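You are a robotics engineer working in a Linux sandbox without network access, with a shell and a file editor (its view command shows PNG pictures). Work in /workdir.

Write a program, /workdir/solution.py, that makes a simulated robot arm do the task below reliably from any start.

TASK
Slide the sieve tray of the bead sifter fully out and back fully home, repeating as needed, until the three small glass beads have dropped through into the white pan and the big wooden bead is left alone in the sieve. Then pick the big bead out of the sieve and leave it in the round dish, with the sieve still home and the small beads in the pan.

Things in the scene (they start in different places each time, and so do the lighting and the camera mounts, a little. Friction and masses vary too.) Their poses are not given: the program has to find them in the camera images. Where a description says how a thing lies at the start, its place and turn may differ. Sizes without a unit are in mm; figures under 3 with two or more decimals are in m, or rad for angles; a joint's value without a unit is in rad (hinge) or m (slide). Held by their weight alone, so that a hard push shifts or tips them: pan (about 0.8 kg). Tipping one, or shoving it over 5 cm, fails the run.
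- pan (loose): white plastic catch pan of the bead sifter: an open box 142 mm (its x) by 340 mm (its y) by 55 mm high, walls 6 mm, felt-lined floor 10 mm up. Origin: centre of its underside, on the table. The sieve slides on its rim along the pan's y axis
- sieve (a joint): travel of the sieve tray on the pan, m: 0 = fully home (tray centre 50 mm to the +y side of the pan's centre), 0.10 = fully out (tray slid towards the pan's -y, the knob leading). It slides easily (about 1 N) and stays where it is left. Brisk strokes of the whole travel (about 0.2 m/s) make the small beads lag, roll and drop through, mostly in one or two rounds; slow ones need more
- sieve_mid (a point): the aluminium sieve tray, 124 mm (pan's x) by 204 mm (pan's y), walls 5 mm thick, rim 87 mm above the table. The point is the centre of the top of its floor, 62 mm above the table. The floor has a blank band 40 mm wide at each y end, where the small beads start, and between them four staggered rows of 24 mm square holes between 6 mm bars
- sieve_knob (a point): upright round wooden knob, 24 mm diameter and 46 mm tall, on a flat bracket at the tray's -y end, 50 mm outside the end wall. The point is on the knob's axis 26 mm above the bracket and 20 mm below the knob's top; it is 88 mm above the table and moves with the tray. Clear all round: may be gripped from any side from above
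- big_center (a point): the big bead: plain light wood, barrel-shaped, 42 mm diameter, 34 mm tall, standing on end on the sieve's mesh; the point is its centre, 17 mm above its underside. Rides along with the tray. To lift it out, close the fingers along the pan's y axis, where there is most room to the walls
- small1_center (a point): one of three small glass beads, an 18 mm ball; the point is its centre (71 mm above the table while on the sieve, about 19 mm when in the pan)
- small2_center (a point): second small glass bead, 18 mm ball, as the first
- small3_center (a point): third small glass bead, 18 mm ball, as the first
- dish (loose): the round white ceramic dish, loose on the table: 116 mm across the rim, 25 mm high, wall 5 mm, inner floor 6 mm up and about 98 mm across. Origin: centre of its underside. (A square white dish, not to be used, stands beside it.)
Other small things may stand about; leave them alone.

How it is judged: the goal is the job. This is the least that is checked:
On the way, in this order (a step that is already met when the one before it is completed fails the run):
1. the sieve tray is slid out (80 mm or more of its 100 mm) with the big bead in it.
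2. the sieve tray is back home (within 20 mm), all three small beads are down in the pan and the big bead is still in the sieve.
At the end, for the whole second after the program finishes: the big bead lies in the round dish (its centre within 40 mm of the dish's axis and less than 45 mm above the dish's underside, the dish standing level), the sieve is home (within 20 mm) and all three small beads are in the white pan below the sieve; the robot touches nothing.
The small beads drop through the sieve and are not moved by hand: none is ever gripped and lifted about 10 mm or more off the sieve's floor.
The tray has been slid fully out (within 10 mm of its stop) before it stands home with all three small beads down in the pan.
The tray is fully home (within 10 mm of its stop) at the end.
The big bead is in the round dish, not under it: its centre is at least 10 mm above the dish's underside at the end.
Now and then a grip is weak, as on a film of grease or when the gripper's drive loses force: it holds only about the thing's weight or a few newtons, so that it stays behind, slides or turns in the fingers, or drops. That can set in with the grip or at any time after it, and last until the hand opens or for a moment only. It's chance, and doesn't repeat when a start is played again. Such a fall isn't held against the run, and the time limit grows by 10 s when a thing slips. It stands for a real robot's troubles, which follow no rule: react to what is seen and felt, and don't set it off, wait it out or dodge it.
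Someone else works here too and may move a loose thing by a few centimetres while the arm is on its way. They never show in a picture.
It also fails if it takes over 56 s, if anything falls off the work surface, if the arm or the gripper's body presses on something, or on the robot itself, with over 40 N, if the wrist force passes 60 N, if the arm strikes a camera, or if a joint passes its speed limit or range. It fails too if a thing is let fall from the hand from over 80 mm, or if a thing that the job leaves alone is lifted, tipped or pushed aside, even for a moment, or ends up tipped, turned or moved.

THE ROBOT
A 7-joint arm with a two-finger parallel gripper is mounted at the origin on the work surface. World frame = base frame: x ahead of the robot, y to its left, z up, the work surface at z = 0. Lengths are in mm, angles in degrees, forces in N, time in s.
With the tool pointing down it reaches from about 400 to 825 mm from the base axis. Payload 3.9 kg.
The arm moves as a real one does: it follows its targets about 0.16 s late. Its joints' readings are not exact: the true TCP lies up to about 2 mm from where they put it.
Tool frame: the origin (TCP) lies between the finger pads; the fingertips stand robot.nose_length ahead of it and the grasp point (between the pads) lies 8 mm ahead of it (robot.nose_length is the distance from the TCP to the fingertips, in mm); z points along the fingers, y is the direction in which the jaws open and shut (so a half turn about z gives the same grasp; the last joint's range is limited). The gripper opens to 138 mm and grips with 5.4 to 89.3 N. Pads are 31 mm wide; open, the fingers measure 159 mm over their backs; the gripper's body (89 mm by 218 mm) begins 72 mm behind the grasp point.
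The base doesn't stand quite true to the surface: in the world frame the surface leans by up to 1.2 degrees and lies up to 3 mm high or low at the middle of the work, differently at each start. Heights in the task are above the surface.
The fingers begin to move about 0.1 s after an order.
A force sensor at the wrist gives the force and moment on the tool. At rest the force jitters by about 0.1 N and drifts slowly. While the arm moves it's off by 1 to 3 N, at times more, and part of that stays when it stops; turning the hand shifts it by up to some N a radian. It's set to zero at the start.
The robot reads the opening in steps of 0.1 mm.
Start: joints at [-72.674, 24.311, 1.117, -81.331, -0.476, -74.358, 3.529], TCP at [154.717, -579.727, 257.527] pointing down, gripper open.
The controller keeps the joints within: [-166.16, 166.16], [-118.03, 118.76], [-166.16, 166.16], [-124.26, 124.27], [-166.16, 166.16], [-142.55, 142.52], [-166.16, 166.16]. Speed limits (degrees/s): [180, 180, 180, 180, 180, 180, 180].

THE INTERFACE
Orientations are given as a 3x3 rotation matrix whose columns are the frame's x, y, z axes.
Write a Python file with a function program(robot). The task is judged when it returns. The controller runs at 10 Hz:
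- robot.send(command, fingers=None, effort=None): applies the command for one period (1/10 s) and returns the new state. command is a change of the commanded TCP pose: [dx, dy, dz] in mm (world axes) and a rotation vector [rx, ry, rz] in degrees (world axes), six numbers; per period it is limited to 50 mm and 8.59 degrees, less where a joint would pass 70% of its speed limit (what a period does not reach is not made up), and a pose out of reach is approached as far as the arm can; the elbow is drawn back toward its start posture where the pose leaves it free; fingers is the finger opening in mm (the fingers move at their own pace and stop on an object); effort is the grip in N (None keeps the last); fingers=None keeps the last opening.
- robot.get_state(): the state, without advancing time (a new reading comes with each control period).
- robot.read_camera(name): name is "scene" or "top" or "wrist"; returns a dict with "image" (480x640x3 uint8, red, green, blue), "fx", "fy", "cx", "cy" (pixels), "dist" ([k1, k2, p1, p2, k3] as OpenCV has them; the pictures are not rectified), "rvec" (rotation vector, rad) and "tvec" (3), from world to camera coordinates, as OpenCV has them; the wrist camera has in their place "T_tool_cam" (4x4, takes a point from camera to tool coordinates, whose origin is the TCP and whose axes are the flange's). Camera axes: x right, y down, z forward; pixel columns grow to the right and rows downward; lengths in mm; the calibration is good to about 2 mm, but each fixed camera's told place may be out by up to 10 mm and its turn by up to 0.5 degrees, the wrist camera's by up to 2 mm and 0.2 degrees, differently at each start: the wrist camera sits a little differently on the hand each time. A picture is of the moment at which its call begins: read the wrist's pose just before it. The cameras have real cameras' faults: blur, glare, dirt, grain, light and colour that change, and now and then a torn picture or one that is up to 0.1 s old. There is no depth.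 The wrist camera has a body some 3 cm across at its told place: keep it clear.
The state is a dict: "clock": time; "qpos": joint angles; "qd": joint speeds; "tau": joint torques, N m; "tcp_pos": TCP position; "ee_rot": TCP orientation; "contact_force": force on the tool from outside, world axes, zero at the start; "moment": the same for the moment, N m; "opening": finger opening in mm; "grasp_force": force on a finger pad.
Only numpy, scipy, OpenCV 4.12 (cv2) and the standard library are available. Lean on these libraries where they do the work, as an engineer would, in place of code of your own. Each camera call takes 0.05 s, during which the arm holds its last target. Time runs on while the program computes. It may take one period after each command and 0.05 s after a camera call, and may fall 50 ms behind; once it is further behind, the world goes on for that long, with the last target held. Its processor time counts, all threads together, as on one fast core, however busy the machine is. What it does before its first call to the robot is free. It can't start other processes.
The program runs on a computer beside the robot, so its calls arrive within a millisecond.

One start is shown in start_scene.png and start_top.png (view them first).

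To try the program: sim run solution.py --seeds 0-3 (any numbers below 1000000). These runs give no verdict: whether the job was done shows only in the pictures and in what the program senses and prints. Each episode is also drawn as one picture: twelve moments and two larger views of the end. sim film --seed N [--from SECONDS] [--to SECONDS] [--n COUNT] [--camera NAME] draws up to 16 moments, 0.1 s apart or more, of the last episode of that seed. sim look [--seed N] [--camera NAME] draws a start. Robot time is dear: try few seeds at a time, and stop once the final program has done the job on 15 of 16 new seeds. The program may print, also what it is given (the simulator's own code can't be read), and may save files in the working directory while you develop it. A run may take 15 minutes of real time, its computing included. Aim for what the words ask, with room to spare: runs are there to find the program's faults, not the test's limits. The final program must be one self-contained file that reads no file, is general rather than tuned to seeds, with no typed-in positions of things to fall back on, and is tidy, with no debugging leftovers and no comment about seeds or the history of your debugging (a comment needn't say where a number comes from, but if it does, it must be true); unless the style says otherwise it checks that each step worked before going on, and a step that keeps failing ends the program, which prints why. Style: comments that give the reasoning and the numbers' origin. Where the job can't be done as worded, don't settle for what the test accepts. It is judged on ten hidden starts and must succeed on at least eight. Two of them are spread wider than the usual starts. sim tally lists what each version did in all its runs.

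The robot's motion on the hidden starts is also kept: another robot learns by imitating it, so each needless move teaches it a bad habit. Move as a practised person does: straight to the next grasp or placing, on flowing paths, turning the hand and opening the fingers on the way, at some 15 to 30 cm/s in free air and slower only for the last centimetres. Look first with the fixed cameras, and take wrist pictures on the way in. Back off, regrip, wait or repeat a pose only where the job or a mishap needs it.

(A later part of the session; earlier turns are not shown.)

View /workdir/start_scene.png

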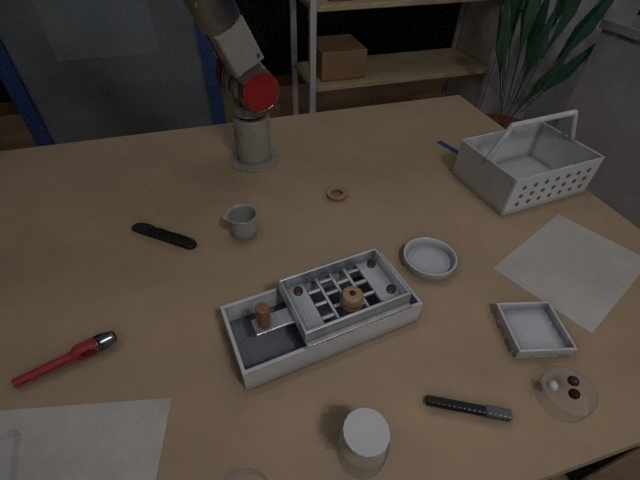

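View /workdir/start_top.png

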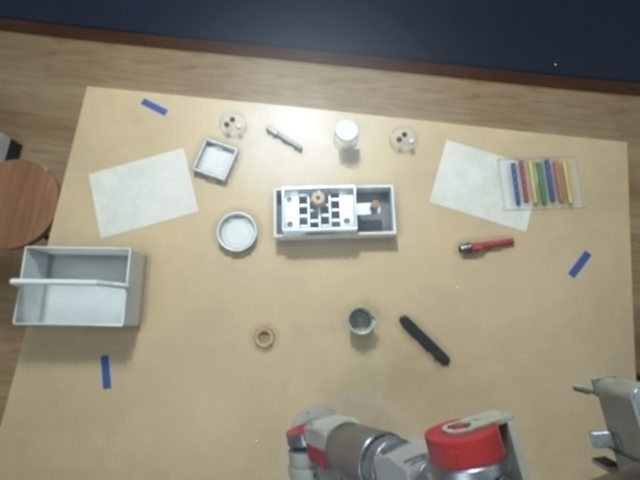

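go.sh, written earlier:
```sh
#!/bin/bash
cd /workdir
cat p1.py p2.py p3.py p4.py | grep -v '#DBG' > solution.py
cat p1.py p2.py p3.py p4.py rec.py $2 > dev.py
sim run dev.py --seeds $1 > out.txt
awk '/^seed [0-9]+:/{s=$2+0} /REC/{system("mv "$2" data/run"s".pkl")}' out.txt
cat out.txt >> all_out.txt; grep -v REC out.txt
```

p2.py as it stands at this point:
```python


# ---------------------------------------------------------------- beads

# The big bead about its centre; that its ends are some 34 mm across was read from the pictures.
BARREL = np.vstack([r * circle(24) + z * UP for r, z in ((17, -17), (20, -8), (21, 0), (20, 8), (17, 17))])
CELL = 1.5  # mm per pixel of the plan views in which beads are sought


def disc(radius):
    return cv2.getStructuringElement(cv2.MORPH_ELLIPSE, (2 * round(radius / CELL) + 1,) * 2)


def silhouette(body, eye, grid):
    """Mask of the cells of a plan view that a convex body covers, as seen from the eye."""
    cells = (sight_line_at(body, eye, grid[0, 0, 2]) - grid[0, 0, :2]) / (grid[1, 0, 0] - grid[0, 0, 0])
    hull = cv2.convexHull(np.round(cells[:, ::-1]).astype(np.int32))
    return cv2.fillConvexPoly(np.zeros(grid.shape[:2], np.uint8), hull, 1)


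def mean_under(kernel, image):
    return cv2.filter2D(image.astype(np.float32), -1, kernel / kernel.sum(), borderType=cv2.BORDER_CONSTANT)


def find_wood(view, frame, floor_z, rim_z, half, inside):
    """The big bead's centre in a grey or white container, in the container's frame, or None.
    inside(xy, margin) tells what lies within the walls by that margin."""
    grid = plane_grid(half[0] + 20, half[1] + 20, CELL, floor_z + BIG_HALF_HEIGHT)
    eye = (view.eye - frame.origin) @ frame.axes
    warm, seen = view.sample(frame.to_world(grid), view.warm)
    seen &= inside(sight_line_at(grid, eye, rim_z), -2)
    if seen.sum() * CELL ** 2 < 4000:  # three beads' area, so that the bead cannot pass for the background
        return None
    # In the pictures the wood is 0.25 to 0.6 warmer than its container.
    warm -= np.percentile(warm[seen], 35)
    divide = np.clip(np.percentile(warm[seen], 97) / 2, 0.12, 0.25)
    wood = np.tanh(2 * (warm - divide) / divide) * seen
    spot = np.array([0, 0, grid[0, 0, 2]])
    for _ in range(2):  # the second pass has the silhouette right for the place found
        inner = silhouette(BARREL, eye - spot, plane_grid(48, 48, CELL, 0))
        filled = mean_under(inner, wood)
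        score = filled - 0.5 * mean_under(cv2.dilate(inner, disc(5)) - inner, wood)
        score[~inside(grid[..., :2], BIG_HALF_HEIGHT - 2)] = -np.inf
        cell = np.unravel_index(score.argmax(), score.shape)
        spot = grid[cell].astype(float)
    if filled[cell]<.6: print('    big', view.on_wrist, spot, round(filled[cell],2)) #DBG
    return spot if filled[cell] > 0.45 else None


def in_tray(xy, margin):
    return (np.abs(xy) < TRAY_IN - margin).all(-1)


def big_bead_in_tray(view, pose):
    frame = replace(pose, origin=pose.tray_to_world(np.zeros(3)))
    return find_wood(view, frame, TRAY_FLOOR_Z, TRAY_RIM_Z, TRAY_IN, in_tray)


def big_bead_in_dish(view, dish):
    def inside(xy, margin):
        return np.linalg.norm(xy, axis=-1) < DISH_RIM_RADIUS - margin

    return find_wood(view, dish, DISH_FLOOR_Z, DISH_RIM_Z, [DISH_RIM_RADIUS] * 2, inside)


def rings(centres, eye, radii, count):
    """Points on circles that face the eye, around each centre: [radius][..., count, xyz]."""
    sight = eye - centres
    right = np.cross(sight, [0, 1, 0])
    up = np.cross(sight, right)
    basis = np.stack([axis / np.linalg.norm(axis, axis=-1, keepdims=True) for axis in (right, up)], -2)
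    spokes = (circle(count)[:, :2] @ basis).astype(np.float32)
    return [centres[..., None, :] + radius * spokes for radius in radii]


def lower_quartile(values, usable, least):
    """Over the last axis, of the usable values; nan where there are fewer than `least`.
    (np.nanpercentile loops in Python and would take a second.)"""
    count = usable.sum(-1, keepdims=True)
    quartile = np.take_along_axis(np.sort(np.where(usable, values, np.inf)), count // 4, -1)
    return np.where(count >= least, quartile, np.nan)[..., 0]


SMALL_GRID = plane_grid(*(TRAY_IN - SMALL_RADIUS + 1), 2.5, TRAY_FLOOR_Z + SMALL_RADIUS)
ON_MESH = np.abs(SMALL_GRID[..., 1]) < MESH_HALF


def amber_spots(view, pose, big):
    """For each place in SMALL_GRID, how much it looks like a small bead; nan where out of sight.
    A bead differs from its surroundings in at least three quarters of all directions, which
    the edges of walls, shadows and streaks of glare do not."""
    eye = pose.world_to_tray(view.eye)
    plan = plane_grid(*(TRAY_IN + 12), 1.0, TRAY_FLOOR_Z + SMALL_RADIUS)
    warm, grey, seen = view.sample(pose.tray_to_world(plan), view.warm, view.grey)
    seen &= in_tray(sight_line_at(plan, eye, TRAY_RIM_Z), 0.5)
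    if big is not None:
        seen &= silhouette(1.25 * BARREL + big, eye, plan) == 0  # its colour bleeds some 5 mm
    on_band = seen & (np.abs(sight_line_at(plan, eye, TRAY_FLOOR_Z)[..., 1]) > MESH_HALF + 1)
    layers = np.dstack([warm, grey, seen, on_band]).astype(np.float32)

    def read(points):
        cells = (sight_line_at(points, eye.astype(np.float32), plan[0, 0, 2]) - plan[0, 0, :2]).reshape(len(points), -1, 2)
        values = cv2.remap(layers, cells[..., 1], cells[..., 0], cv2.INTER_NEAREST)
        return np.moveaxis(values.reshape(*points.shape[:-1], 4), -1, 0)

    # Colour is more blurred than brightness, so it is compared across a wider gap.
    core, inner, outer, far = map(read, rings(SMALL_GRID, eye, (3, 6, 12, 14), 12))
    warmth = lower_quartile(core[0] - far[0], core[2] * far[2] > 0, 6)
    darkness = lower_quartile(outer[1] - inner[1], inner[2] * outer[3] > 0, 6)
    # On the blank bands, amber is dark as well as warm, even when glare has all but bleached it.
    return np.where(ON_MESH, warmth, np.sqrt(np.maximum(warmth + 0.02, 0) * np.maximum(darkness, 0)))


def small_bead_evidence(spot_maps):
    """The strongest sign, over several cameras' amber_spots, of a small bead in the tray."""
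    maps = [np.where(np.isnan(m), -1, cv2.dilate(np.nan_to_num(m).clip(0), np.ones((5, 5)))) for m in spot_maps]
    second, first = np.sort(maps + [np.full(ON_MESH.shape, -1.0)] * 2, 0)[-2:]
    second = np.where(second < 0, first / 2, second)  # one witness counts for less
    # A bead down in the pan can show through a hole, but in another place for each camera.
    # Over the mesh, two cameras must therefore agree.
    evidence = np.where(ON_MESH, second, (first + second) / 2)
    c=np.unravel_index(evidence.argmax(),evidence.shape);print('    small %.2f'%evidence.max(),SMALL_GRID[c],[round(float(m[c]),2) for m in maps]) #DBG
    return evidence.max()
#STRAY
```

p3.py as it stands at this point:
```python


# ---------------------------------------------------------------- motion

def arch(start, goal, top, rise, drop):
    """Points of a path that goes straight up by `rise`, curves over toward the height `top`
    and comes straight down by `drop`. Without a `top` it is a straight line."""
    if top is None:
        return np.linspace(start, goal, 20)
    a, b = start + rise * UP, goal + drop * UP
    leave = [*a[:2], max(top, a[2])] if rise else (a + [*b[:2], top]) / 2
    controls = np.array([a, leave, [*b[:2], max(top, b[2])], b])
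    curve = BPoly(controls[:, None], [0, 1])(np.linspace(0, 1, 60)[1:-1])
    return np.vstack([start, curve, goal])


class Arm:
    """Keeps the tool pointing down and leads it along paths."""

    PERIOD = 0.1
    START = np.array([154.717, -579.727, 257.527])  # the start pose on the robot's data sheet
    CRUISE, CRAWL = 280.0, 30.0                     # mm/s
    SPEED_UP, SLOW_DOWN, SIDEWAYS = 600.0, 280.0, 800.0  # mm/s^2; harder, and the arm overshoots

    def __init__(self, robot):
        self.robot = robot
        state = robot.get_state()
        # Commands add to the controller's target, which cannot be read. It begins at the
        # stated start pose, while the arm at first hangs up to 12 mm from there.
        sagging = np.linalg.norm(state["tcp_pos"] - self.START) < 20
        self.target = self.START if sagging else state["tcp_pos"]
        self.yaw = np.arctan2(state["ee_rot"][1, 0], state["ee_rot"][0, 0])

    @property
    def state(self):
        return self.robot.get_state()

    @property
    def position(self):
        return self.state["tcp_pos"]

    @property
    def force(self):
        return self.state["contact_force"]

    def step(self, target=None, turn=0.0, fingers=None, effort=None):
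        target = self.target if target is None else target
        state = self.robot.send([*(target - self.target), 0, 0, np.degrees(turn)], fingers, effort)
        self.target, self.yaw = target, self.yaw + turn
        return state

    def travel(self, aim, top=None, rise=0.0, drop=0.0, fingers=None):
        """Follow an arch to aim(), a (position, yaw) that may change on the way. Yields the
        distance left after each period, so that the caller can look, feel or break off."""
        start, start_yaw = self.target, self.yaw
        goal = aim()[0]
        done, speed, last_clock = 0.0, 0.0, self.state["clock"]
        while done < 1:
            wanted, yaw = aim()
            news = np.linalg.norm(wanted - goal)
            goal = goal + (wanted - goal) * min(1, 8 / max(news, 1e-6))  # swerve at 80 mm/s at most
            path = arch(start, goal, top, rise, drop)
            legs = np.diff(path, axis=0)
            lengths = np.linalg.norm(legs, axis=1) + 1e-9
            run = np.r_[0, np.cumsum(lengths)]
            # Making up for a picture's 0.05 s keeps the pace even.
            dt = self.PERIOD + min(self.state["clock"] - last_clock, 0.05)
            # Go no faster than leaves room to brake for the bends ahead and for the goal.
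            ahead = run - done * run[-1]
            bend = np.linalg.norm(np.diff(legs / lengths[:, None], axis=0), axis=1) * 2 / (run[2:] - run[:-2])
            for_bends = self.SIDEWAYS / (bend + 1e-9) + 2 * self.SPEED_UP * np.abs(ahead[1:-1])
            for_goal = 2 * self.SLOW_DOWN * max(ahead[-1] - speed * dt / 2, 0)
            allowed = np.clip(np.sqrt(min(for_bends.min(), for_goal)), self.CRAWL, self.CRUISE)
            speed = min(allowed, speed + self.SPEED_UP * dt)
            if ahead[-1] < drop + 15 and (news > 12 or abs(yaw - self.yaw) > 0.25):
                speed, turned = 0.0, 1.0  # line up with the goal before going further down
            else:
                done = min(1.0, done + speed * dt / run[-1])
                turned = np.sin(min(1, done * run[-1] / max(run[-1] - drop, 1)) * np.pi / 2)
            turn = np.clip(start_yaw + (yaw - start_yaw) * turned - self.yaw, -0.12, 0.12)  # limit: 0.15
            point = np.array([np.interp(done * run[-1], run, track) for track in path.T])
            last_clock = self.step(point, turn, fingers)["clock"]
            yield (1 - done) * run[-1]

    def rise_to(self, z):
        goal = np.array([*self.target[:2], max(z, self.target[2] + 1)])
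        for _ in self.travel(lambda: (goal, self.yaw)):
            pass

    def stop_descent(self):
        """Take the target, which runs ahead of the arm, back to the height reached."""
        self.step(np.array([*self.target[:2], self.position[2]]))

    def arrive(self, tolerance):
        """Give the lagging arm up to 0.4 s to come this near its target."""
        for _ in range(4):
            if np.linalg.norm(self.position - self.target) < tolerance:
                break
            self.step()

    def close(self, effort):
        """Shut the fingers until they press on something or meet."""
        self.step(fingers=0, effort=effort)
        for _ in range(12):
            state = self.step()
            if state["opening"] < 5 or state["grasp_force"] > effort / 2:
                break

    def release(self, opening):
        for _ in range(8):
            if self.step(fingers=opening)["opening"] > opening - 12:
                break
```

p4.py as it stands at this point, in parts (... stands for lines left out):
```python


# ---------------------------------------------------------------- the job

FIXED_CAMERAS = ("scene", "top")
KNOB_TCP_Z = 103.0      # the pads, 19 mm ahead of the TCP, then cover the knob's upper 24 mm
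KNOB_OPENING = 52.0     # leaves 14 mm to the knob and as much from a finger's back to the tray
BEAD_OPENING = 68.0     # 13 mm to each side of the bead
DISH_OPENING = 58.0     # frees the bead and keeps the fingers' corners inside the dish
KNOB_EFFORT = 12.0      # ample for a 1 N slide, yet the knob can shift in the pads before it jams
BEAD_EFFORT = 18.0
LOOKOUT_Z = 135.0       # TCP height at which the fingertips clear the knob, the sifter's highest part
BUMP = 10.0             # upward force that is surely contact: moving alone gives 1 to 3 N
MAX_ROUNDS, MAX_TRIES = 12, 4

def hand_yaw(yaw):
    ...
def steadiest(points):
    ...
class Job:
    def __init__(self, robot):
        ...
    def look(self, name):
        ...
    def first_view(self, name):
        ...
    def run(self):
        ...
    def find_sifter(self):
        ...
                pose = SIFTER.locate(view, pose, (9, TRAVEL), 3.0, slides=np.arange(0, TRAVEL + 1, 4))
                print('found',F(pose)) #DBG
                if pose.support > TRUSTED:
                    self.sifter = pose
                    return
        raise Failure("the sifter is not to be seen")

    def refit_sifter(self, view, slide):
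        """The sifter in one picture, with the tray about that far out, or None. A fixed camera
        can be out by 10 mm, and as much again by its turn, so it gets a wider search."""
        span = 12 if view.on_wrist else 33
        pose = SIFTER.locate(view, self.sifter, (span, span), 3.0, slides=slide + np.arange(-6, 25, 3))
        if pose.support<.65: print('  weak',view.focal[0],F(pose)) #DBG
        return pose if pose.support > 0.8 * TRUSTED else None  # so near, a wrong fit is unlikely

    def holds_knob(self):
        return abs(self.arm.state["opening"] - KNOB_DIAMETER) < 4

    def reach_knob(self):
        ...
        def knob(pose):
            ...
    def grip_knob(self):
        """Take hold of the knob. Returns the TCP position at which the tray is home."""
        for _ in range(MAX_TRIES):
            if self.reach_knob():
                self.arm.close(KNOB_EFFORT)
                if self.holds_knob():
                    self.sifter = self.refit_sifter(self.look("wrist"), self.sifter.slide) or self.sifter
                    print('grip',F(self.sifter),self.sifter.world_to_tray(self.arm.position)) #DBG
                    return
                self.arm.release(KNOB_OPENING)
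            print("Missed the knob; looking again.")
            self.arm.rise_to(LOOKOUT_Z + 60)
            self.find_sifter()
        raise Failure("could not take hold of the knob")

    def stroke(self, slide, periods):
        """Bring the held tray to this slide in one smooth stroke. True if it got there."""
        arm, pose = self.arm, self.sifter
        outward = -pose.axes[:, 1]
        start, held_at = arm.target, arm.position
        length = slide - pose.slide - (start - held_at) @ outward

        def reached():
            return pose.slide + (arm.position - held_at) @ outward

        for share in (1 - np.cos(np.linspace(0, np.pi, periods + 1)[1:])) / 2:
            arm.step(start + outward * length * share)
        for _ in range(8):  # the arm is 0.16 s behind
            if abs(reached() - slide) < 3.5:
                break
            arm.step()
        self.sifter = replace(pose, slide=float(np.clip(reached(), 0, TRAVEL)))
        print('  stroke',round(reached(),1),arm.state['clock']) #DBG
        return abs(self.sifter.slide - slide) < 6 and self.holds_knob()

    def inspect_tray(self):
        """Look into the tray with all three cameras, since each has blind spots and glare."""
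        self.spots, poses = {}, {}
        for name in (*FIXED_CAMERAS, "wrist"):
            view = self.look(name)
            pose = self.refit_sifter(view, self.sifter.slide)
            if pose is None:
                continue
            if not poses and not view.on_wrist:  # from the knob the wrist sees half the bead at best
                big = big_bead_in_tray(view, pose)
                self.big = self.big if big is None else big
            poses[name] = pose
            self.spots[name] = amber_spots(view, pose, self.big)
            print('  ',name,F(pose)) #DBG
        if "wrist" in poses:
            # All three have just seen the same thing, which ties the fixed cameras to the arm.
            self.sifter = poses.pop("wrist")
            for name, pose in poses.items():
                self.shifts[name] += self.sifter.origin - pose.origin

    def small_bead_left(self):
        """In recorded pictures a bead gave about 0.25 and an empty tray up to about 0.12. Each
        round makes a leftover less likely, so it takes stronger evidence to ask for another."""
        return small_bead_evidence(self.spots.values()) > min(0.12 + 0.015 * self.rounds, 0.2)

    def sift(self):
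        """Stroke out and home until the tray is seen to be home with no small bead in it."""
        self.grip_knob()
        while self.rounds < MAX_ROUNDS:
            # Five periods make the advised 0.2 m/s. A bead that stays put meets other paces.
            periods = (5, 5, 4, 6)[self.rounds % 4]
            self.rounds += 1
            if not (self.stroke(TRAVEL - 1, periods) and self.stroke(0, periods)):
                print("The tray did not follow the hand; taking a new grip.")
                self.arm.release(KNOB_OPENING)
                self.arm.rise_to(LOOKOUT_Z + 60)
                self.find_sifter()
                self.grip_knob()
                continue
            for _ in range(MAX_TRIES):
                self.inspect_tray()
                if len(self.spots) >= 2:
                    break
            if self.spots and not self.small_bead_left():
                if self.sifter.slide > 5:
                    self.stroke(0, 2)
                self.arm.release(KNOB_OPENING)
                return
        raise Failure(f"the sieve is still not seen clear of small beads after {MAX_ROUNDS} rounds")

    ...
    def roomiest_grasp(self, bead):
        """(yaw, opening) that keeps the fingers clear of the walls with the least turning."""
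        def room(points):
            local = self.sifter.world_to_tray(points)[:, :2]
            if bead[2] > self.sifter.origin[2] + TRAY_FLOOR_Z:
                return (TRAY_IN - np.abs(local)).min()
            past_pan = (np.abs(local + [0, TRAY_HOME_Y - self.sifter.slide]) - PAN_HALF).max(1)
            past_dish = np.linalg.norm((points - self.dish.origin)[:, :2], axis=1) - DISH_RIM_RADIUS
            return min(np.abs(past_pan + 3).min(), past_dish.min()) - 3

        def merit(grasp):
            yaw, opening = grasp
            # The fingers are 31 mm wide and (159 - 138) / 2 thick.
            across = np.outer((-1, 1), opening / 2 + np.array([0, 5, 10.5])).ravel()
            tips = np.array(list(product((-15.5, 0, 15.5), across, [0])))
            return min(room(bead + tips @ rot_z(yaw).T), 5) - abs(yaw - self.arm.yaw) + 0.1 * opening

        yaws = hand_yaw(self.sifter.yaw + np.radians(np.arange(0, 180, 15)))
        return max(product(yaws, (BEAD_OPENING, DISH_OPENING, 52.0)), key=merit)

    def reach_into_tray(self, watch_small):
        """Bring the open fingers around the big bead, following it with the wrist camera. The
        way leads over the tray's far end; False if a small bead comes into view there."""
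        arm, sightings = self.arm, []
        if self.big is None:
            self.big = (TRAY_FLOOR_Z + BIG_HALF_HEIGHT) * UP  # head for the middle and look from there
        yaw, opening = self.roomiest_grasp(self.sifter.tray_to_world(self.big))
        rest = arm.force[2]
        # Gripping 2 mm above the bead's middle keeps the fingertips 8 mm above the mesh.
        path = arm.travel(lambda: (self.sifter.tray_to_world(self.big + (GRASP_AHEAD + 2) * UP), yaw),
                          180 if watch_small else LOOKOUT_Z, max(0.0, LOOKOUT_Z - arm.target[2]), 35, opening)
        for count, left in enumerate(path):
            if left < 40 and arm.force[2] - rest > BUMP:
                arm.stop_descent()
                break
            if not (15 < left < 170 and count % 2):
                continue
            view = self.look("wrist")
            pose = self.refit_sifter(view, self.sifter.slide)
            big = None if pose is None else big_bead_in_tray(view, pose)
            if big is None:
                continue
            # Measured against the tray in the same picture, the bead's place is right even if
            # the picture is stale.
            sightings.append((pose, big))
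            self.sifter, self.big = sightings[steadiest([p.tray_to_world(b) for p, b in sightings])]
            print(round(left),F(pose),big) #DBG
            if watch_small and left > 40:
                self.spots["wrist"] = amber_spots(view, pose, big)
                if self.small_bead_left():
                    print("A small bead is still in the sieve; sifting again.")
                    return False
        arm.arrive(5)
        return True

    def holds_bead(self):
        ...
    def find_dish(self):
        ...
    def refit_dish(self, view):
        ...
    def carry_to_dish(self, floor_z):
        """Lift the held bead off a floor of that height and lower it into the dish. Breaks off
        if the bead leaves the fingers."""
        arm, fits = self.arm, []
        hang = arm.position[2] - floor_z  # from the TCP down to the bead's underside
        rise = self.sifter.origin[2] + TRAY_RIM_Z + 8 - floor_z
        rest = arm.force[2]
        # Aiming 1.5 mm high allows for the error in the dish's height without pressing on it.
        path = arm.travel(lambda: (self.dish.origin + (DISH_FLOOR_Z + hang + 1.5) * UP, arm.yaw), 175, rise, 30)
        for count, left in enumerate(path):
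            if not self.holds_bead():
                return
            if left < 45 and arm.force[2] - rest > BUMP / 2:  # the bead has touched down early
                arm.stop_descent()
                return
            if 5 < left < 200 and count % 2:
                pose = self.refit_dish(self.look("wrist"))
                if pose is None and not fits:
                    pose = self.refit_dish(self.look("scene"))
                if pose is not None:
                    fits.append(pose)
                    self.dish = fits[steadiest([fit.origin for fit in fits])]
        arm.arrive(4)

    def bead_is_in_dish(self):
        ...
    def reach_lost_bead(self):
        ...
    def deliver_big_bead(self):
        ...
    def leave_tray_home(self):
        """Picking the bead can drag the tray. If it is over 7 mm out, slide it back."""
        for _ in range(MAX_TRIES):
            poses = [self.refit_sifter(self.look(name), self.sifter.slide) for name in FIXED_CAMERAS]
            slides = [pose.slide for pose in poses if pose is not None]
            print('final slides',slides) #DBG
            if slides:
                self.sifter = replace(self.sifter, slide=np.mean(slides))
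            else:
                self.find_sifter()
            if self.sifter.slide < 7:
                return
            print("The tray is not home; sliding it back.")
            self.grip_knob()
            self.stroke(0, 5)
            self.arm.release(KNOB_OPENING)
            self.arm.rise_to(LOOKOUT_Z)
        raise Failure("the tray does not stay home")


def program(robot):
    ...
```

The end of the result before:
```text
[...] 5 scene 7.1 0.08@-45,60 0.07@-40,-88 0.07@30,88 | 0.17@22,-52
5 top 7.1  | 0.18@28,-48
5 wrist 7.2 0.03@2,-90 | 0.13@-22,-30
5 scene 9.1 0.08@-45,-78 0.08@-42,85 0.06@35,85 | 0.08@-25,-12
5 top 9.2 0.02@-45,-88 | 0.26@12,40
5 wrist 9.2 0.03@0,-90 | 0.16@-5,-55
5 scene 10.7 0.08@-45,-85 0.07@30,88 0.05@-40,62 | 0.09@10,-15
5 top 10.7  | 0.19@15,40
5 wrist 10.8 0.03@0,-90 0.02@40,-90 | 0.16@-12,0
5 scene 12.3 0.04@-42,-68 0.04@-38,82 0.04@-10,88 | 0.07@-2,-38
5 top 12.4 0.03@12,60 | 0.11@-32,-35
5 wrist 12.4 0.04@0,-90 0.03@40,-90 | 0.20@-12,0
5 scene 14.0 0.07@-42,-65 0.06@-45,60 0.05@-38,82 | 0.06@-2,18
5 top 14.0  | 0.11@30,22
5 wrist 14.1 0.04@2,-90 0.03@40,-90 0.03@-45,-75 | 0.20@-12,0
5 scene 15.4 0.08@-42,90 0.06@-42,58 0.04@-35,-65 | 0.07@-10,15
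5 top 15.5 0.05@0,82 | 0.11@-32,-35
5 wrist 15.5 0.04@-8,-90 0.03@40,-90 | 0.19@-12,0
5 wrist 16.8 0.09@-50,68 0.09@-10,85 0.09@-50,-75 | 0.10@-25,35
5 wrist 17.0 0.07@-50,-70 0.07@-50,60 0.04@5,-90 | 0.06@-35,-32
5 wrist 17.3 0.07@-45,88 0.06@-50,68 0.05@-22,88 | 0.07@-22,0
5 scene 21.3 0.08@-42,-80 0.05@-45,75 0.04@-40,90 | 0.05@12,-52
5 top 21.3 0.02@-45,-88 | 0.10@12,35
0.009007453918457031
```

```bash
cd /workdir; python3 - <<'E'
def rep(s,a,b):
    assert a in s,a
    return s.replace(a,b)
s=open('p2.py').read()
a=s.index("    maps = [np.where");b=s.index("    c=np.unravel")
s=s[:a]+'''    maps = []
    for name, spots in spot_maps.items():
        # The top camera is too coarse for the mesh: the big bead's colour bleeds into the holes.
        blind = np.isnan(spots) | (ON_MESH & (name == "top"))
        # Spreading by 5 mm allows for a bead that rolls on between the pictures.
        maps.append(np.where(blind, -1, cv2.dilate(np.where(blind, 0, spots).clip(0), np.ones((5, 5)))))
    second, first = np.sort(maps + [np.full(ON_MESH.shape, -1.0)] * 2, 0)[-2:]
    second = np.where(second < 0, first / 3, second)  # a lone witness counts for less
    # A bead down in the pan can show through a hole, but in another place for each camera.
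    # Over the mesh, two cameras must therefore agree.
    evidence = np.where(ON_MESH, second, (first + second) / 2)
'''+s[b:]
s=rep(s,"core[2] * far[2] > 0, 6)","core[2] * far[2] > 0, 5)")
open('p2.py','w').write(s)
s=open('p3.py').read()
s=rep(s,"600.0, 280.0, 800.0","600.0, 280.0, 550.0")
open('p3.py','w').write(s)
s=open('p4.py').read()
a=s.index("KNOB_TCP_Z =");b=s.index("DISH_OPENING =")
s=s[:a]+'''KNOB_TCP_Z = 106.0      # the pads then cover the knob's upper 21 mm and end level with the tray's rim
KNOB_OPENING = 60.0     # 18 mm to each side: on the way down the arm strays by up to 11 mm
BEAD_OPENING = 72.0     # 15 mm to each side of the bead
STOP_GAP = 2.0          # strokes aim this short of the stops, since the arm overshoots about as much
'''+s[b:]
s=rep(s,'''view, slide):
        """The sifter in one picture, with the tray about that far out, or None. A fixed camera
        can be out by 10 mm, and as much again by its turn, so it gets a wider search."""
        span = 12 if view.on_wrist else 33
        pose = SIFTER.locate(view, self.sifter, (span, span), 3.0, slides=slide + np.arange(-6, 25, 3))
''','''view, disturbed=False):
        """The sifter in one picture, near where it last was, or None. A fixed camera can be out
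        by 10 mm, and as much again by its turn, so it gets a wider search."""
        span = 60 if disturbed else 18 if view.on_wrist else 33
        slides = np.arange(0, TRAVEL + 1, 3) if disturbed else None
        pose = SIFTER.locate(view, self.sifter, (span, span), 3.0, np.radians([-2, 0, 2]), slides)
''')
s=rep(s,'''self.refit_sifter(view, self.sifter.slide)
                self.big = None''','''self.refit_sifter(view, disturbed=True)
                self.big = None''')
s=rep(s,"self.refit_sifter(self.look(name), self.sifter.slide)","self.refit_sifter(self.look(name), disturbed=True)")
s=s.replace("refit_sifter(view, self.sifter.slide)","refit_sifter(view)").replace('self.look("wrist"), self.sifter.slide)','self.look("wrist"))')
s=rep(s,'"""Take hold of the knob. Returns the TCP position at which the tray is home."""','"""Take hold of the knob and measure how far out the tray then stands."""')
s=rep(s,'''        for share in (1 - np.cos(np.linspace(0, np.pi, periods + 1)[1:])) / 2:
            arm.step(start + outward * length * share)
        for _ in range(8):  # the arm is 0.16 s behind
            if abs(reached() - slide) < 3.5:
''','''        # Minimum jerk: a hard landing would shove the pan and walk the big bead toward a wall.
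        for t in np.linspace(0, 1, periods + 1)[1:]:
            arm.step(start + outward * length * t ** 3 * (10 - 15 * t + 6 * t * t))
        for _ in range(6):  # the arm is 0.16 s behind
            if (slide - reached()) * np.sign(length) < 3:
''')
s=rep(s,"abs(self.sifter.slide - slide) < 6 and","abs(self.sifter.slide - slide) < 5 and")
s=rep(s,"self.sifter.origin - pose.origin","self.sifter.tray_to_world(UP) - pose.tray_to_world(UP)")
a=s.index('        """In recorded pictures a bead gave');b=s.index("    def sift(")
s=s[:a]+'''        """In recorded pictures a bead mostly gave 0.2 or more, an empty tray up to 0.14. A bead
        seldom outlasts three rounds, but a flare does, so from then on it takes clearer signs."""
        return small_bead_evidence(self.spots) > (0.145 if self.rounds < 3 else 0.185)

'''+s[b:]
s=rep(s,'''            # Five periods make the advised 0.2 m/s. A bead that stays put meets other paces.
            periods = (5, 5, 4, 6)[self.rounds % 4]''','''            # Seven periods peak at 0.26 m/s. A bead that stays put gets brisker strokes.
            periods = 7 if self.rounds < 2 else (6, 5)[self.rounds % 2]''')
s=rep(s,"self.stroke(TRAVEL - 1, periods) and self.stroke(0, periods)","self.stroke(TRAVEL - STOP_GAP, periods) and self.stroke(STOP_GAP, periods)")
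s=rep(s,'''slide > 5:
                    self.stroke(0, 2)''','''slide > 6.5:
                    self.stroke(STOP_GAP, 2)''')
s=rep(s,"self.stroke(0, 5)","self.stroke(STOP_GAP, 7)")
s=rep(s,'''"""(yaw, opening) that keeps the fingers clear of the walls with the least turning."""''','''"""(yaw, opening, mm to the nearest wall) of the grasp that keeps the fingers clear of
        the walls with the least turning."""''')
a=s.index("        def merit(grasp)");b=s.index("    def reach_into_tray")
s=s[:a]+'''        grasps = []
        for yaw, opening in product(hand_yaw(self.sifter.yaw + np.radians(np.arange(0, 180, 15))),
                                    (BEAD_OPENING, DISH_OPENING)):
            # The fingers are 31 mm wide and (159 - 138) / 2 thick.
            across = np.outer((-1, 1), opening / 2 + np.array([0, 5, 10.5])).ravel()
            tips = np.array(list(product((-15.5, 0, 15.5), across, [0])))
            grasps.append((yaw, opening, room(bead + tips @ rot_z(yaw).T)))
        return max(grasps, key=lambda g: min(g[2], 5) - abs(g[0] - self.arm.yaw) + 0.05 * g[1])

'''+s[b:]
s=rep(s,'''        yaw, opening = self.roomiest_grasp(self.sifter.tray_to_world(self.big))
        rest = arm.force[2]
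        # Gripping 2 mm above the bead's middle keeps the fingertips 8 mm above the mesh.
        path = arm.travel(lambda: (self.sifter.tray_to_world(self.big + (GRASP_AHEAD + 2) * UP), yaw),''','''        yaw, opening, room = self.roomiest_grasp(self.sifter.tray_to_world(self.big))
        # Gripping 2 mm above the bead's middle keeps the fingertips 8 mm above the mesh.
        tcp_z = self.big[2] + 2 + GRASP_AHEAD
        if room < 3:  # a cornered bead is taken by its top, which stands 9 mm above the rim
            yaw, opening = hand_yaw(self.sifter.yaw), BEAD_OPENING
            tcp_z = TRAY_RIM_Z + 2 + self.robot.nose_length
        rest = arm.force[2]
        path = arm.travel(lambda: (self.sifter.tray_to_world([*self.big[:2], tcp_z]), yaw),''')
s=rep(s,'''            # Measured against the tray in the same picture, the bead's place is right even if
            # the picture is stale.
''','')
open('p4.py','w').write(s)
E
cat > drop.py <<'E'

# test harness only: open the fingers for a moment part-way through the first carry
_c=Job.carry_to_dish
def _carry(self,fz):
    if not hasattr(self,'_d'):
        self._d=1; r=self.robot; s0=r.send; n=[0]
        import os
        D=float(open('dropdist').read())
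        def send(c,fingers=None,effort=None):
            d=np.linalg.norm((r.get_state()['tcp_pos']-self.dish.origin)[:2])
            if n[0] or d<D:
                n[0]+=1
                if n[0]==1: fingers=50; print('DROP',r.get_state()['clock'],r.get_state()['tcp_pos'])
                if n[0]==3: fingers=0; r.send=s0
            return s0(c,fingers,effort)
        r.send=send
    return _c(self,fz)
Job.carry_to_dish=_carry
E
echo 175 > dropdist; ./go.sh 3-6 drop.py
```

```text
seed 3: stopped at 56.00 s: out of time (56.0 s, 1.56 s of it while the program computed)
  peaks (forces smoothed over 0.04 s; joint_speed as a share of its limit): {'wrist_N': 19.9, 'joint_speed': 0.2}
  printed:
    Traceback (most recent call last):
      File "/workdir/dev.py", line 915, in program
        try: _program(r)
             ~~~~~~~~^^^
      File "/workdir/dev.py", line 896, in program
        job.run()
        ~~~~~~~^^
      File "/workdir/dev.py", line 582, in run
        self.sift()
        ~~~~~~~~~^^
      File "/workdir/dev.py", line 712, in sift
        if not (self.stroke(TRAVEL - STOP_GAP, periods) and self.stroke(STOP_GAP, periods)):
                                                            ~~~~~~~~~~~^^^^^^^^^^^^^^^^^^^
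      File "/workdir/dev.py", line 671, in stroke
        arm.step(start + outward * length * t ** 3 * (10 - 15 * t + 6 * t * t))
        ~~~~~~~~^^^^^^^^^^^^^^^^^^^^^^^^^^^^^^^^^^^^^^^^^^^^^^^^^^^^^^^^^^^^^^^
      File "/workdir/dev.py", line 465, in step
        state = self.robot.send([*(target - self.target), 0, 0, np.degrees(turn)], fingers, effort)
      File "/workdir/dev.py", line 910, in send
        st=s.r.send(c,fingers,effort); s.log.append((np.array(c),fingers,st)); return st
    Over: ended
    
    During handling of the above exception, another exception occurred:
    
    Traceback (most recent call last):
      File "/workdir/dev.py", line 917, in program
    OSError: [Errno 27] File too large
    found [569.6 -13.3   0. ] yaw 2.9 s 0.6 lean [ 0. -0.] sup 0.89
    182 [569.6  -9.   -2.3] yaw 3.0 s 0.3 lean [-0.  -0.1] sup 0.70
    115 [569.8  -9.   -2.4] yaw 2.8 s 0.1 lean [ 0.1 -0.1] sup 0.99
    61 [569.9  -8.   -3.2] yaw 2.5 s 0.3 lean [ 0.1 -0.3] sup 0.88
    24 [569.9  -8.5  -3.1] yaw 2.6 s -0.0 lean [ 0.1 -0.5] sup 0.89
    grip [569.3  -8.6  -3.1] yaw 2.7 s 1.2 lean [ 0.1 -0.1] sup 0.92 [  -0.3 -151.9  105.9]
      stroke 98.6 4.6583
      stroke 3.9 5.5583
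       scene [569.9  -6.8  -3.1] yaw 1.9 s 4.3 lean [-0. -0.] sup 0.77
       top [569.7 -14.6  -3.1] yaw 1.6 s 3.5 lean [ 0. -0.] sup 0.74
       wrist [568.9 -10.1  -3.9] yaw 1.9 s 2.4 lean [ 0.  -0.1] sup 0.92
        small 0.11 [42.5 82.5 71. ] [0.19, 0.02, -1.0]
    130 [570.2  -9.6  -2.1] yaw 1.7 s 3.8 lean [ 0.  -0.8] sup 0.88 [10.5  3.  79. ]
        small 0.12 [30. 80. 71.] [0.19, 0.0, 0.05]
    72 [569.9  -9.4  -0.7] yaw 1.7 s 2.5 lean [ 1.1 -0.5] sup 0.89 [12.   1.5 79. ]
        small 0.16 [-10.  -57.5  71. ] [-1.0, -1.0, 0.23]
    A small bead is still in the sieve; sifting again.
    204 [570.   -9.   -1.1] yaw 1.9 s 3.4 lean [ 0.5 -0.8] sup 0.84
    144 [570.4  -9.   -0.7] yaw 1.8 s 3.8 lean [ 0.5 -0.9] sup 0.83
    90 [570.   -9.5  -2.1] yaw 1.7 s 3.5 lean [ 0.1 -0.6] sup 0.88
    55 [570.   -9.7  -2.9] yaw 1.7 s 3.3 lean [ 0.1 -0.7] sup 0.91
    20 [569.4  -9.9  -3.1] yaw 1.9 s 3.2 lean [ 0.  -0.4] sup 0.87
    grip [569.  -10.1  -3.6] yaw 1.8 s 4.1 lean [ 0.1 -0.1] sup 0.90 [  -0.2 -151.5  107.1]
      stroke 97.6 9.9083
      stroke 4.1 10.7083
       scene [568.8  -8.5  -3.6] yaw 1.2 s 5.4 lean [-0. -0.] sup 0.75
       top [569.2  -9.6  -3.6] yaw 1.4 s 3.7 lean [ 0. -0.] sup 0.74
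       wrist [568.9 -10.4  -3.5] yaw 1.3 s 3.3 lean [ 0.1 -0.1] sup 0.92
        small 0.10 [37.5 82.5 71. ] [0.19, 0.01, -1.0]
    133 [570.1  -9.8  -1.9] yaw 1.1 s 4.7 lean [ 0.  -0.8] sup 0.89 [10.5  6.  79. ]
        small 0.11 [35. 80. 71.] [0.19, 0.0, 0.04]
    74 [569.8  -9.7  -0.8] yaw 1.1 s 3.1 lean [ 0.9 -0.6] sup 0.94 [12.  6. 79.]
        small 0.19 [-10.  -57.5  71. ] [-1.0, -1.0, 0.29]
    A small bead is still in the sieve; sifting again.
    204 [569.9  -9.3  -0.5] yaw 1.2 s 3.5 lean [ 0.8 -0.7] sup 0.87
    145 [570.4  -9.4  -0.6] yaw 1.1 s 3.8 lean [ 0.6 -0.9] sup 0.87
    90 [570.   -9.8  -2.1] yaw 1.2 s 4.4 lean [ 0.1 -0.7] sup 0.89
    55 [569.9 -10.   -3.1] yaw 1.1 s 3.9 lean [ 0.  -0.7] sup 0.91
    20 [569.6 -10.1  -3. ] yaw 1.2 s 3.8 lean [ 0.  -0.5] sup 0.88
    grip [568.7 -10.6  -4.1] yaw 1.3 s 4.1 lean [ 0.1 -0.1] sup 0.92 [   0.2 -151.8  107.5]
      stroke 97.9 14.9583
      stroke 6.3 16.1583
       scene [568.3  -9.1  -4.2] yaw 0.2 s 7.6 lean [-0. -0.] sup 0.80
       top [569.3 -10.9  -4.1] yaw 0.5 s 5.7 lean [ 0. -0.] sup 0.69
       wrist [568.9 -11.4  -3.6] yaw 0.2 s 5.3 lean [ 0.1 -0.1] sup 0.92
        small 0.09 [ 12.5 -60.   71. ] [0.13, -1.0, -1.0]
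    136 [569.8 -11.   -2.5] yaw 0.1 s 6.4 lean [ 0.  -0.8] sup 0.91 [10.5  9.  79. ]
        small 0.13 [ 20. -55.  71.] [0.13, -1.0, 0.18]
    75 [569.9 -10.5  -0. ] yaw 0.0 s 4.7 lean [ 1.2 -0.6] sup 0.92 [10.5  9.  79. ]
        small 0.21 [-10.  -57.5  71. ] [-1.0, -1.0, 0.32]
    A small bead is still in the sieve; sifting again.
    206 [569.8  -9.7  -1. ] yaw 0.3 s 7.4 lean [ 0.  -0.8] sup 0.86
    146 [570.9  -9.7   0.6] yaw 0.1 s 6.0 lean [ 0.7 -1.2] sup 0.87
    90 [570.1 -10.9  -2.1] yaw 0.1 s 6.3 lean [ 0.1 -0.9] sup 0.89
    55 [569.8 -10.9  -3. ] yaw 0.0 s 6.1 lean [ 0.  -0.6] sup 0.91
    20 [569.2 -11.3  -3.6] yaw 0.2 s 5.5 lean [ 0.  -0.3] sup 0.86
    grip [568.7 -11.4  -4. ] yaw 0.2 s 6.6 lean [ 0.  -0.1] sup 0.93 [  -0.  -151.8  107.4]
      stroke 97.9 20.3083
      stroke 10.7 21.4083
    The tray did not follow the hand; taking a new grip.
    found [567.4 -14.1   0. ] yaw -1.6 s 7.8 lean [ 0. -0.] sup 0.69
    103 [569.7 -14.4  -2.6] yaw -1.6 s 7.9 lean [ 0.1 -0.7] sup 0.90
    88 [569.7 -14.4  -2.7] yaw -1.6 s 8.0 lean [ 0.1 -0.7] sup 0.90
    48 [569.4 -14.4  -3.2] yaw -1.6 s 7.6 lean [ 0.1 -0.5] sup 0.89
    16 [569.1 -14.4  -3.4] yaw -1.6 s 7.6 lean [ 0.  -0.4] sup 0.82
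    grip [568.6 -14.7  -3.6] yaw -1.6 s 9.2 lean [ 0.1 -0.1] sup 0.90 [  -0.1 -152.1  106.9]
      stroke 97.9 25.3667
      stroke 8.5 26.5667
    The tray did not follow the hand; taking a new grip.
    found [567.3 -16.    0. ] yaw -2.7 s 7.1 lean [ 0. -0.] sup 0.73
    102 [569.4 -16.2  -3.1] yaw -2.7 s 7.5 lean [ 0.  -0.5] sup 0.90
    87 [569.  -16.2  -3.8] yaw -2.7 s 7.2 lean [ 0.  -0.4] sup 0.89
    46 [569.1 -16.2  -3.5] yaw -2.7 s 7.4 lean [ 0.  -0.4] sup 0.90
    15 [569.1 -16.1  -3.1] yaw -2.7 s 7.4 lean [ 0.1 -0.3] sup 0.89
    grip [568.5 -16.4  -3.7] yaw -2.6 s 8.3 lean [ 0.1 -0.2] sup 0.90 [   0.2 -152.2  106.8]
      stroke 96.9 30.4417
      stroke 9.3 31.5417
    The tray did not follow the hand; taking a new grip.
    found [567.2 -18.4   0. ] yaw -4.1 s 7.4 lean [ 0. -0.] sup 0.75
    102 [569.2 -18.7  -2.8] yaw -4.1 s 7.7 lean [ 0.  -0.6] sup 0.90
    87 [569.  -18.7  -3.1] yaw -4.0 s 7.5 lean [ 0.  -0.4] sup 0.89
    46 [569.  -18.7  -3.3] yaw -4.1 s 7.4 lean [ 0.  -0.5] sup 0.90
    16 [568.7 -18.8  -3.4] yaw -4.0 s 7.3 lean [ 0.  -0.3] sup 0.89
    grip [568.4 -19.   -3.5] yaw -4.0 s 8.5 lean [ 0.1 -0.1] sup 0.92 [   0.2 -152.1  106.7]
      stroke 98.5 35.4667
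      stroke 8.7 36.6667
    The tray did not follow the hand; taking a new grip.
    found [567.1 -20.3   0. ] yaw -5.1 s 7.3 lean [ 0. -0.] sup 0.75
    102 [568.6 -20.6  -3.5] yaw -5.0 s 7.4 lean [ 0.  -0.4] sup 0.90
    87 [568.5 -20.6  -4.1] yaw -5.0 s 7.1 lean [ 0.  -0.4] sup 0.90
    46 [568.8 -20.4  -3.4] yaw -5.1 s 7.5 lean [ 0.  -0.5] sup 0.89
    15 [568.6 -20.4  -2.9] yaw -5.0 s 7.6 lean [ 0.1 -0.4] sup 0.90
    grip [568.1 -20.8  -3.8] yaw -5.0 s 8.3 lean [ 0.1 -0.2] sup 0.92 [   0.1 -152.3  106.8]
      stroke 97.7 40.5
      stroke 9.3 41.6
    The tray did not follow the hand; taking a new grip.
    found [566.6 -22.9   0. ] yaw -6.5 s 7.3 lean [ 0. -0.] sup 0.73
    102 [568.3 -23.4  -3. ] yaw -6.4 s 7.3 lean [ 0.  -0.4] sup 0.90
    87 [568.2 -23.5  -3.4] yaw -6.4 s 7.1 lean [ 0.  -0.3] sup 0.91
    46 [568.5 -23.3  -3.3] yaw -6.6 s 7.4 lean [ 0.  -0.5] sup 0.88
    16 [568.2 -23.2  -2.9] yaw -6.4 s 7.5 lean [ 0.1 -0.4] sup 0.86
    grip [567.6 -23.6  -3.7] yaw -6.4 s 8.3 lean [ 0.1 -0.1] sup 0.92 [   0.1 -152.2  107. ]
      stroke 99.3 45.5083
      stroke 9.0 46.7083
    The tray did not follow the hand; taking a new grip.
    found [566.5 -24.9   0. ] yaw -7.5 s 7.7 lean [ 0. -0.] sup 0.76
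    102 [568.  -25.4  -3.5] yaw -7.5 s 7.6 lean [ 0.  -0.4] sup 0.88
    87 [568.  -25.4  -3.7] yaw -7.5 s 7.6 lean [ 0.  -0.5] sup 0.88
    46 [568.1 -25.2  -3.4] yaw -7.5 s 7.6 lean [ 0.  -0.5] sup 0.90
    15 [567.6 -25.2  -3.2] yaw -7.3 s 7.6 lean [ 0.1 -0.3] sup 0.86
    grip [567.4 -25.5  -3.8] yaw -7.4 s 8.9 lean [ 0.1 -0.2] sup 0.92 [   0.1 -152.3  106.8]
      stroke 98.2 50.55
      stroke 9.1 51.65
    The tray did not follow the hand; taking a new grip.
    found [565.8 -27.7   0. ] yaw -8.9 s 6.8 lean [ 0. -0.] sup 0.74
    102 [567.4 -28.3  -3.4] yaw -8.8 s 6.7 lean [ 0.1 -0.4] sup 0.90
    87 [567.3 -28.3  -3.5] yaw -8.8 s 6.6 lean [ 0.  -0.4] sup 0.90
    46 [567.3 -28.2  -3.5] yaw -8.8 s 6.6 lean [ 0.1 -0.4] sup 0.91
    15 [567.9 -27.9  -1.8] yaw -8.8 s 7.5 lean [ 0.2 -0.7] sup 0.87
    grip [566.7 -28.5  -3.6] yaw -8.7 s 7.9 lean [ 0.1 -0.2] sup 0.92 [   0.2 -152.3  106.6]
      stroke 99.7 55.6083
seed 4: ran (16.82 s, 0.72 s of it while the program computed)
  peaks (forces smoothed over 0.04 s; joint_speed as a share of its limit): {'wrist_N': 13.05, 'joint_speed': 0.17}
  printed:
    found [ 633.2 -124.2   -0. ] yaw -14.7 s 5.7 lean [0. 0.] sup 0.86
    186 [ 643.4 -128.7   -2.7] yaw -14.7 s 4.9 lean [0. 0.] sup 0.64
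    119 [ 643.  -129.4   -2. ] yaw -14.7 s 5.2 lean [-0.1  0.1] sup 0.96
    63 [ 643.2 -129.2   -1.1] yaw -14.8 s 6.2 lean [-0.1  0.1] sup 0.91
    26 [ 643.5 -129.1   -0.2] yaw -14.7 s 6.8 lean [-0.2  0.1] sup 0.86
    5 [ 643.5 -129.1    0.4] yaw -14.5 s 7.7 lean [-0.3  0.2] sup 0.88
    grip [ 643.  -129.5   -1.4] yaw -14.4 s 4.7 lean [0.  0.1] sup 0.89 [  -0.9 -150.3  107. ]
      stroke 105.0 4.5917
      stroke 0.4 5.3917
       scene [ 630.1 -133.    -1.4] yaw -13.9 s 0.6 lean [0. 0.] sup 0.77
       top [ 635.2 -129.1   -1.4] yaw -13.8 s -0.8 lean [0. 0.] sup 0.76
       wrist [ 645.  -133.4   -1.2] yaw -13.5 s 0.0 lean [0.  0.1] sup 0.87
        small 0.09 [ -7.5 -60.   71. ] [0.0, 0.0, 0.18]
    125 [ 645.2 -133.3   -0.3] yaw -13.7 s 0.3 lean [-0.2  0.2] sup 0.88 [24.  -1.5 79. ]
        small 0.07 [-50.  -87.5  71. ] [-1.0, 0.07, 0.07]
    68 [ 644.7 -133.    -1.1] yaw -13.6 s 0.7 lean [-0.5  0.5] sup 0.86 [24. -3. 79.]
        small 0.05 [ -5.  -57.5  71. ] [0.0, 0.01, 0.1]
    29 [ 644.1 -133.3   -1.3] yaw -13.6 s -0.3 lean [-0.2  0.6] sup 0.85 [24. -3. 79.]
    bead 41.538 [23.6  0.9 89.2] [24. -3. 79.]
    dish [577.2 214.5  -1.3] yaw 0.0 s -0.0 lean [-0.  0.] sup 1.00
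      dish True [573.6 215.5  -1.5] 1.0
    DROP 9.3417 [628.3  75.8 155.6]
      dish True [574.3 214.    1.5] 1.0
      dish True [573.  217.2  -4.2] 1.0
      dish True [572.7 217.2  -5. ] 1.0
        big True [-30. -27.  23.] -0.72
      dish False [573.4 221.8  -1.5] 0.93
        big False [-39.   10.5  23. ] -0.72
      dish False [577.8 215.1  -1.5] 0.58
        big False [ 15. -24.  23.] -0.04
    The big bead is not in the dish; fetching it again.
      weak 391.39 [ 638.3 -131.9   -1.3] yaw -15.6 s 0.0 lean [-0.2  0.6] sup 0.00
        big False [40.5 43.5 79. ] -0.78
        big False [-28.5 -25.5  79. ] -0.81
      weak 391.39 [ 645.1 -132.4   -1.5] yaw -13.4 s -0.5 lean [-0. -0.] sup 0.31
        big False [40.5 43.5 79. ] -0.77
        big False [-28.5 -25.5  79. ] -0.82
        big True [-27.  -19.5  79. ] -0.01
        big False [40.5 43.5 79. ] -0.77
        big False [-28.5 -25.5  79. ] -0.82
        big True [-36.  -73.5  79. ] -0.02
        big False [40.5 43.5 79. ] -0.77
        big False [-28.5 -24.   79. ] -0.82
    Stopped: the big bead is lost.
seed 5: ran (18.88 s, 0.68 s of it while the program computed)
  peaks (forces smoothed over 0.04 s; joint_speed as a share of its limit): {'wrist_N': 10.87, 'joint_speed': 0.17}
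  printed:
    found [501.4 -64.6  -0. ] yaw -8.1 s 1.4 lean [0. 0.] sup 0.81
    201 [506.9 -68.3  -7.5] yaw -7.3 s -0.8 lean [ 0. -0.] sup 0.71
    134 [507.  -67.8  -5.9] yaw -7.5 s -0.4 lean [0.5 0. ] sup 1.00
    74 [507.2 -66.8  -5.4] yaw -7.5 s 0.4 lean [0.5 0. ] sup 0.92
    33 [507.3 -66.5  -4.7] yaw -7.4 s 0.9 lean [0.4 0. ] sup 0.88
    8 [507.2 -66.6  -4.5] yaw -7.3 s 0.9 lean [0.4 0. ] sup 0.87
    grip [507.2 -66.4  -4. ] yaw -7.2 s 4.3 lean [0. 0.] sup 0.92 [  -0.5 -150.9  104.7]
      stroke 95.3 4.3
      stroke -1.7 5.1
       scene [505.6 -65.6  -4. ] yaw -5.5 s 1.0 lean [0. 0.] sup 0.78
       top [504.2 -63.7  -4. ] yaw -7.0 s -0.4 lean [ 0. -0.] sup 0.84
       wrist [509.6 -63.8  -3.6] yaw -6.3 s 1.4 lean [ 0.1 -0. ] sup 0.92
        small 0.09 [ 15. -60.  71.] [0.13, -1.0, -1.0]
    138 [509.7 -63.6  -4. ] yaw -6.4 s 0.9 lean [ 0.3 -0. ] sup 0.89 [21.  3. 79.]
        small 0.08 [37.5 82.5 71. ] [0.08, 0.0, 0.08]
    78 [509.7 -63.   -4.3] yaw -6.3 s 1.2 lean [ 0.1 -0. ] sup 0.94 [21.   1.5 79. ]
        small 0.07 [ 15. -60.  71.] [0.13, -1.0, 0.01]
    37 [509.5 -62.4  -4.5] yaw -6.3 s 1.5 lean [0.1 0.1] sup 0.83 [18.  3. 79.]
    bead 41.675999999999995 [21.2  2.7 89.4] [21.  3. 79.]
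    dish [622.2 291.6  -4. ] yaw 0.0 s 0.0 lean [-0.  0.] sup 1.00
      dish True [626.2 253.6  -4. ] 0.0
      dish False [615.4 298.   -4. ] 1.0
        big False [-30.  27.  23.] -0.72
      dish False [622.3 291.5  -4. ] 1.0
        big False [10.5 39.  23. ] -0.73
    The big bead is not in the dish; fetching it again.
    48 [509.2 -62.5  -4.6] yaw -6.3 s 1.2 lean [0.2 0.2] sup 0.82 [12.   1.5 79. ]
    22 [509.2 -61.9  -4.8] yaw -6.2 s 1.8 lean [0.2 0.3] sup 0.81 [12.   1.5 79. ]
    bead 41.4 [12.2  1.3 89.4] [12.   1.5 79. ]
      dish True [618.9 293.3   1.2] 1.0
    DROP 11.45 [577.  143.4 156.7]
      dish True [618.7 293.9   0.4] 1.0
      dish True [618.2 294.4  -1. ] 1.0
      dish True [617.6 294.2  -1.8] 1.0
        big True [-27. -30.  23.] -0.69
      dish False [617.7 295.1   0.4] 0.87
        big False [-34.5  21.   23. ] -0.69
      dish False [615.3 266.6   0.4] 0.57
        big False [-15.  -37.5  23. ] 0.08
    The big bead is not in the dish; fetching it again.
      weak 391.39 [505.9 -64.6  -4.8] yaw -6.2 s 0.0 lean [0.2 0.3] sup 0.00
        big False [ 40.5 -43.5  79. ] -0.49
        big False [-4.5 43.5 79. ] -0.86
      weak 391.39 [506.6 -65.3  -5.2] yaw -6.6 s -0.2 lean [-0. -0.] sup 0.44
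        big False [ 40.5 -43.5  79. ] -0.47
        big False [-19.5  61.5  79. ] -0.87
        big True [  4.5 -16.5  79. ] 0.01
        big False [ 40.5 -55.5  79. ] -0.46
        big False [-19.5  61.5  79. ] -0.87
        big True [-18. -75.  79.] -0.03
        big False [ 40.5 -60.   79. ] -0.51
        big False [-21.   61.5  79. ] -0.87
    Stopped: the big bead is lost.
seed 6: ran (20.65 s, 0.6 s of it while the program computed)
  peaks (forces smoothed over 0.04 s; joint_speed as a share of its limit): {'wrist_N': 17.25, 'joint_speed': 0.26}
  printed:
    found [446.2  14.3   0. ] yaw -4.2 s 9.9 lean [-0.  0.] sup 0.93
    174 [449.5  13.8   1.5] yaw -4.7 s 9.6 lean [-0.   0.1] sup 0.71
    106 [449.2  13.3   3.6] yaw -4.6 s 9.8 lean [0.1 0.1] sup 0.91
    54 [449.9  13.9   4.8] yaw -4.6 s 11.1 lean [0.  0.1] sup 0.85
    20 [450.1  14.4   4.9] yaw -4.6 s 11.6 lean [-0.   0.2] sup 0.89
    grip [449.9  14.2   4.2] yaw -4.5 s 15.3 lean [-0.   0.2] sup 0.93 [  -1.4 -150.   106.1]
      stroke 99.8 4.4167
      stroke 2.5 5.3167
        big False [13.5  9.  79. ] 0.56
       scene [452.   15.8   4.2] yaw -3.9 s 1.1 lean [0. 0.] sup 0.91
       top [446.1  13.9   4.2] yaw -4.5 s 1.4 lean [-0.  0.] sup 0.89
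       wrist [450.7  13.6   4.2] yaw -4.7 s 2.4 lean [-0.   0.2] sup 0.89
        small 0.23 [ 25.  -67.5  71. ] [0.33, -1.0, 0.14]
      stroke 98.9 6.2667
      stroke 4.8 7.0667
        big False [13.5  7.5 79. ] 0.57
       scene [451.3  12.3   4.2] yaw -4.2 s 3.3 lean [0. 0.] sup 0.85
       top [451.1  12.3   4.2] yaw -4.4 s 2.7 lean [-0.  0.] sup 0.90
       wrist [450.6  13.4   4.3] yaw -4.9 s 3.7 lean [-0.   0.2] sup 0.90
        small 0.06 [ 27.5 -37.5  71. ] [0.06, -1.0, 0.08]
    169 [450.6  13.6   4.6] yaw -4.9 s 3.7 lean [-0.   0.3] sup 0.86 [15.  9. 79.]
        small 0.06 [-47.5  65.   71. ] [0.04, 0.04, 0.08]
    107 [450.5  13.8   4.4] yaw -4.8 s 3.3 lean [-0.   0.2] sup 0.88 [16.5  9.  79. ]
        small 0.06 [-12.5 -60.   71. ] [0.0, -1.0, 0.13]
    56 [449.8  14.1   3.9] yaw -4.7 s 3.0 lean [-0.   0.6] sup 0.93 [15.  9. 79.]
        small 0.05 [  2.5 -57.5  71. ] [-1.0, -1.0, 0.08]
    22 [450.1  13.6   3.8] yaw -4.7 s 2.0 lean [0.1 0.3] sup 0.92 [16.5  7.5 79. ]
    bead 41.4 [16.8  7.2 89.5] [16.5  7.5 79. ]
    dish [681.6 206.4   3.7] yaw 0.0 s 0.0 lean [-0.  0.] sup 1.00
      dish True [682.4 205.2   3.9] 0.81
      dish False [683.8 207.4   3.7] 1.0
        big False [ 30. -27.  23.] -0.78
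      dish False [681.4 206.1   3.7] 0.9
        big False [-39.   10.5  23. ] -0.74
    The big bead is not in the dish; fetching it again.
    46 [449.6  13.6   3.2] yaw -4.6 s 2.2 lean [0.1 0.4] sup 0.86 [10.5  3.  79. ]
    18 [450.   13.4   3.5] yaw -4.6 s 2.0 lean [0.1 0.3] sup 0.88 [10.5  3.  79. ]
    bead 41.4 [10.7  2.7 89.3] [10.5  3.  79. ]
      dish True [683.3 208.3  -1.9] 1.0
    DROP 13.1667 [554.5 120.3 158.4]
      dish True [682.2 208.9  -3.6] 1.0
      dish True [681.5 208.5  -2.8] 1.0
      dish True [681.3 208.2  -2.1] 1.0
        big True [-27. -30.  23.] -0.7
      dish False [680.6 210.9  -2.8] 1.0
        big False [-37.5  15.   23. ] -0.63
      dish False [684.  207.8  -2.8] 0.61
        big False [ 31.5 -19.5  23. ] -0.1
    The big bead is not in the dish; fetching it again.
      weak 391.39 [511.1  62.6   3.3] yaw -2.6 s 0.0 lean [0.1 0.3] sup 0.00
        big False [40.5 67.5 79. ] -0.63
        big False [-31.5  81.   79. ] -0.54
      weak 391.39 [504.8 -15.2   3.2] yaw -6.6 s 6.0 lean [0.1 0.3] sup 0.00
        big False [40.5 67.5 79. ] -0.64
        big False [-40.5  81.   79. ] -0.34
      weak 391.39 [450.2  16.3   3.5] yaw -4.6 s 81.0 lean [0.1 0.3] sup 0.00
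        big False [40.5 67.5 79. ] -0.64
        big False [-40.5  81.   79. ] -0.4
      weak 391.39 [449.7  14.2   1.6] yaw -4.8 s 2.1 lean [-0.  0.] sup 0.53
        big False [40.5 67.5 79. ] -0.64
        big False [-21. -42.  79.] -0.74
    Stopped: the big bead is lost.
seed 3 drawn, picture: /workdir/pics/film_26_3.png
seed 4 drawn, picture: /workdir/pics/film_26_4.png
seed 5 drawn, picture: /workdir/pics/film_26_5.png
seed 6 drawn, picture: /workdir/pics/film_26_6.png
4 run
sh: -c: line 1: syntax error near unexpected token `('
sh: -c: line 1: `mv _pk.dump((r.log,r.shots),open(n,'wb')); data/run3.pkl'
```

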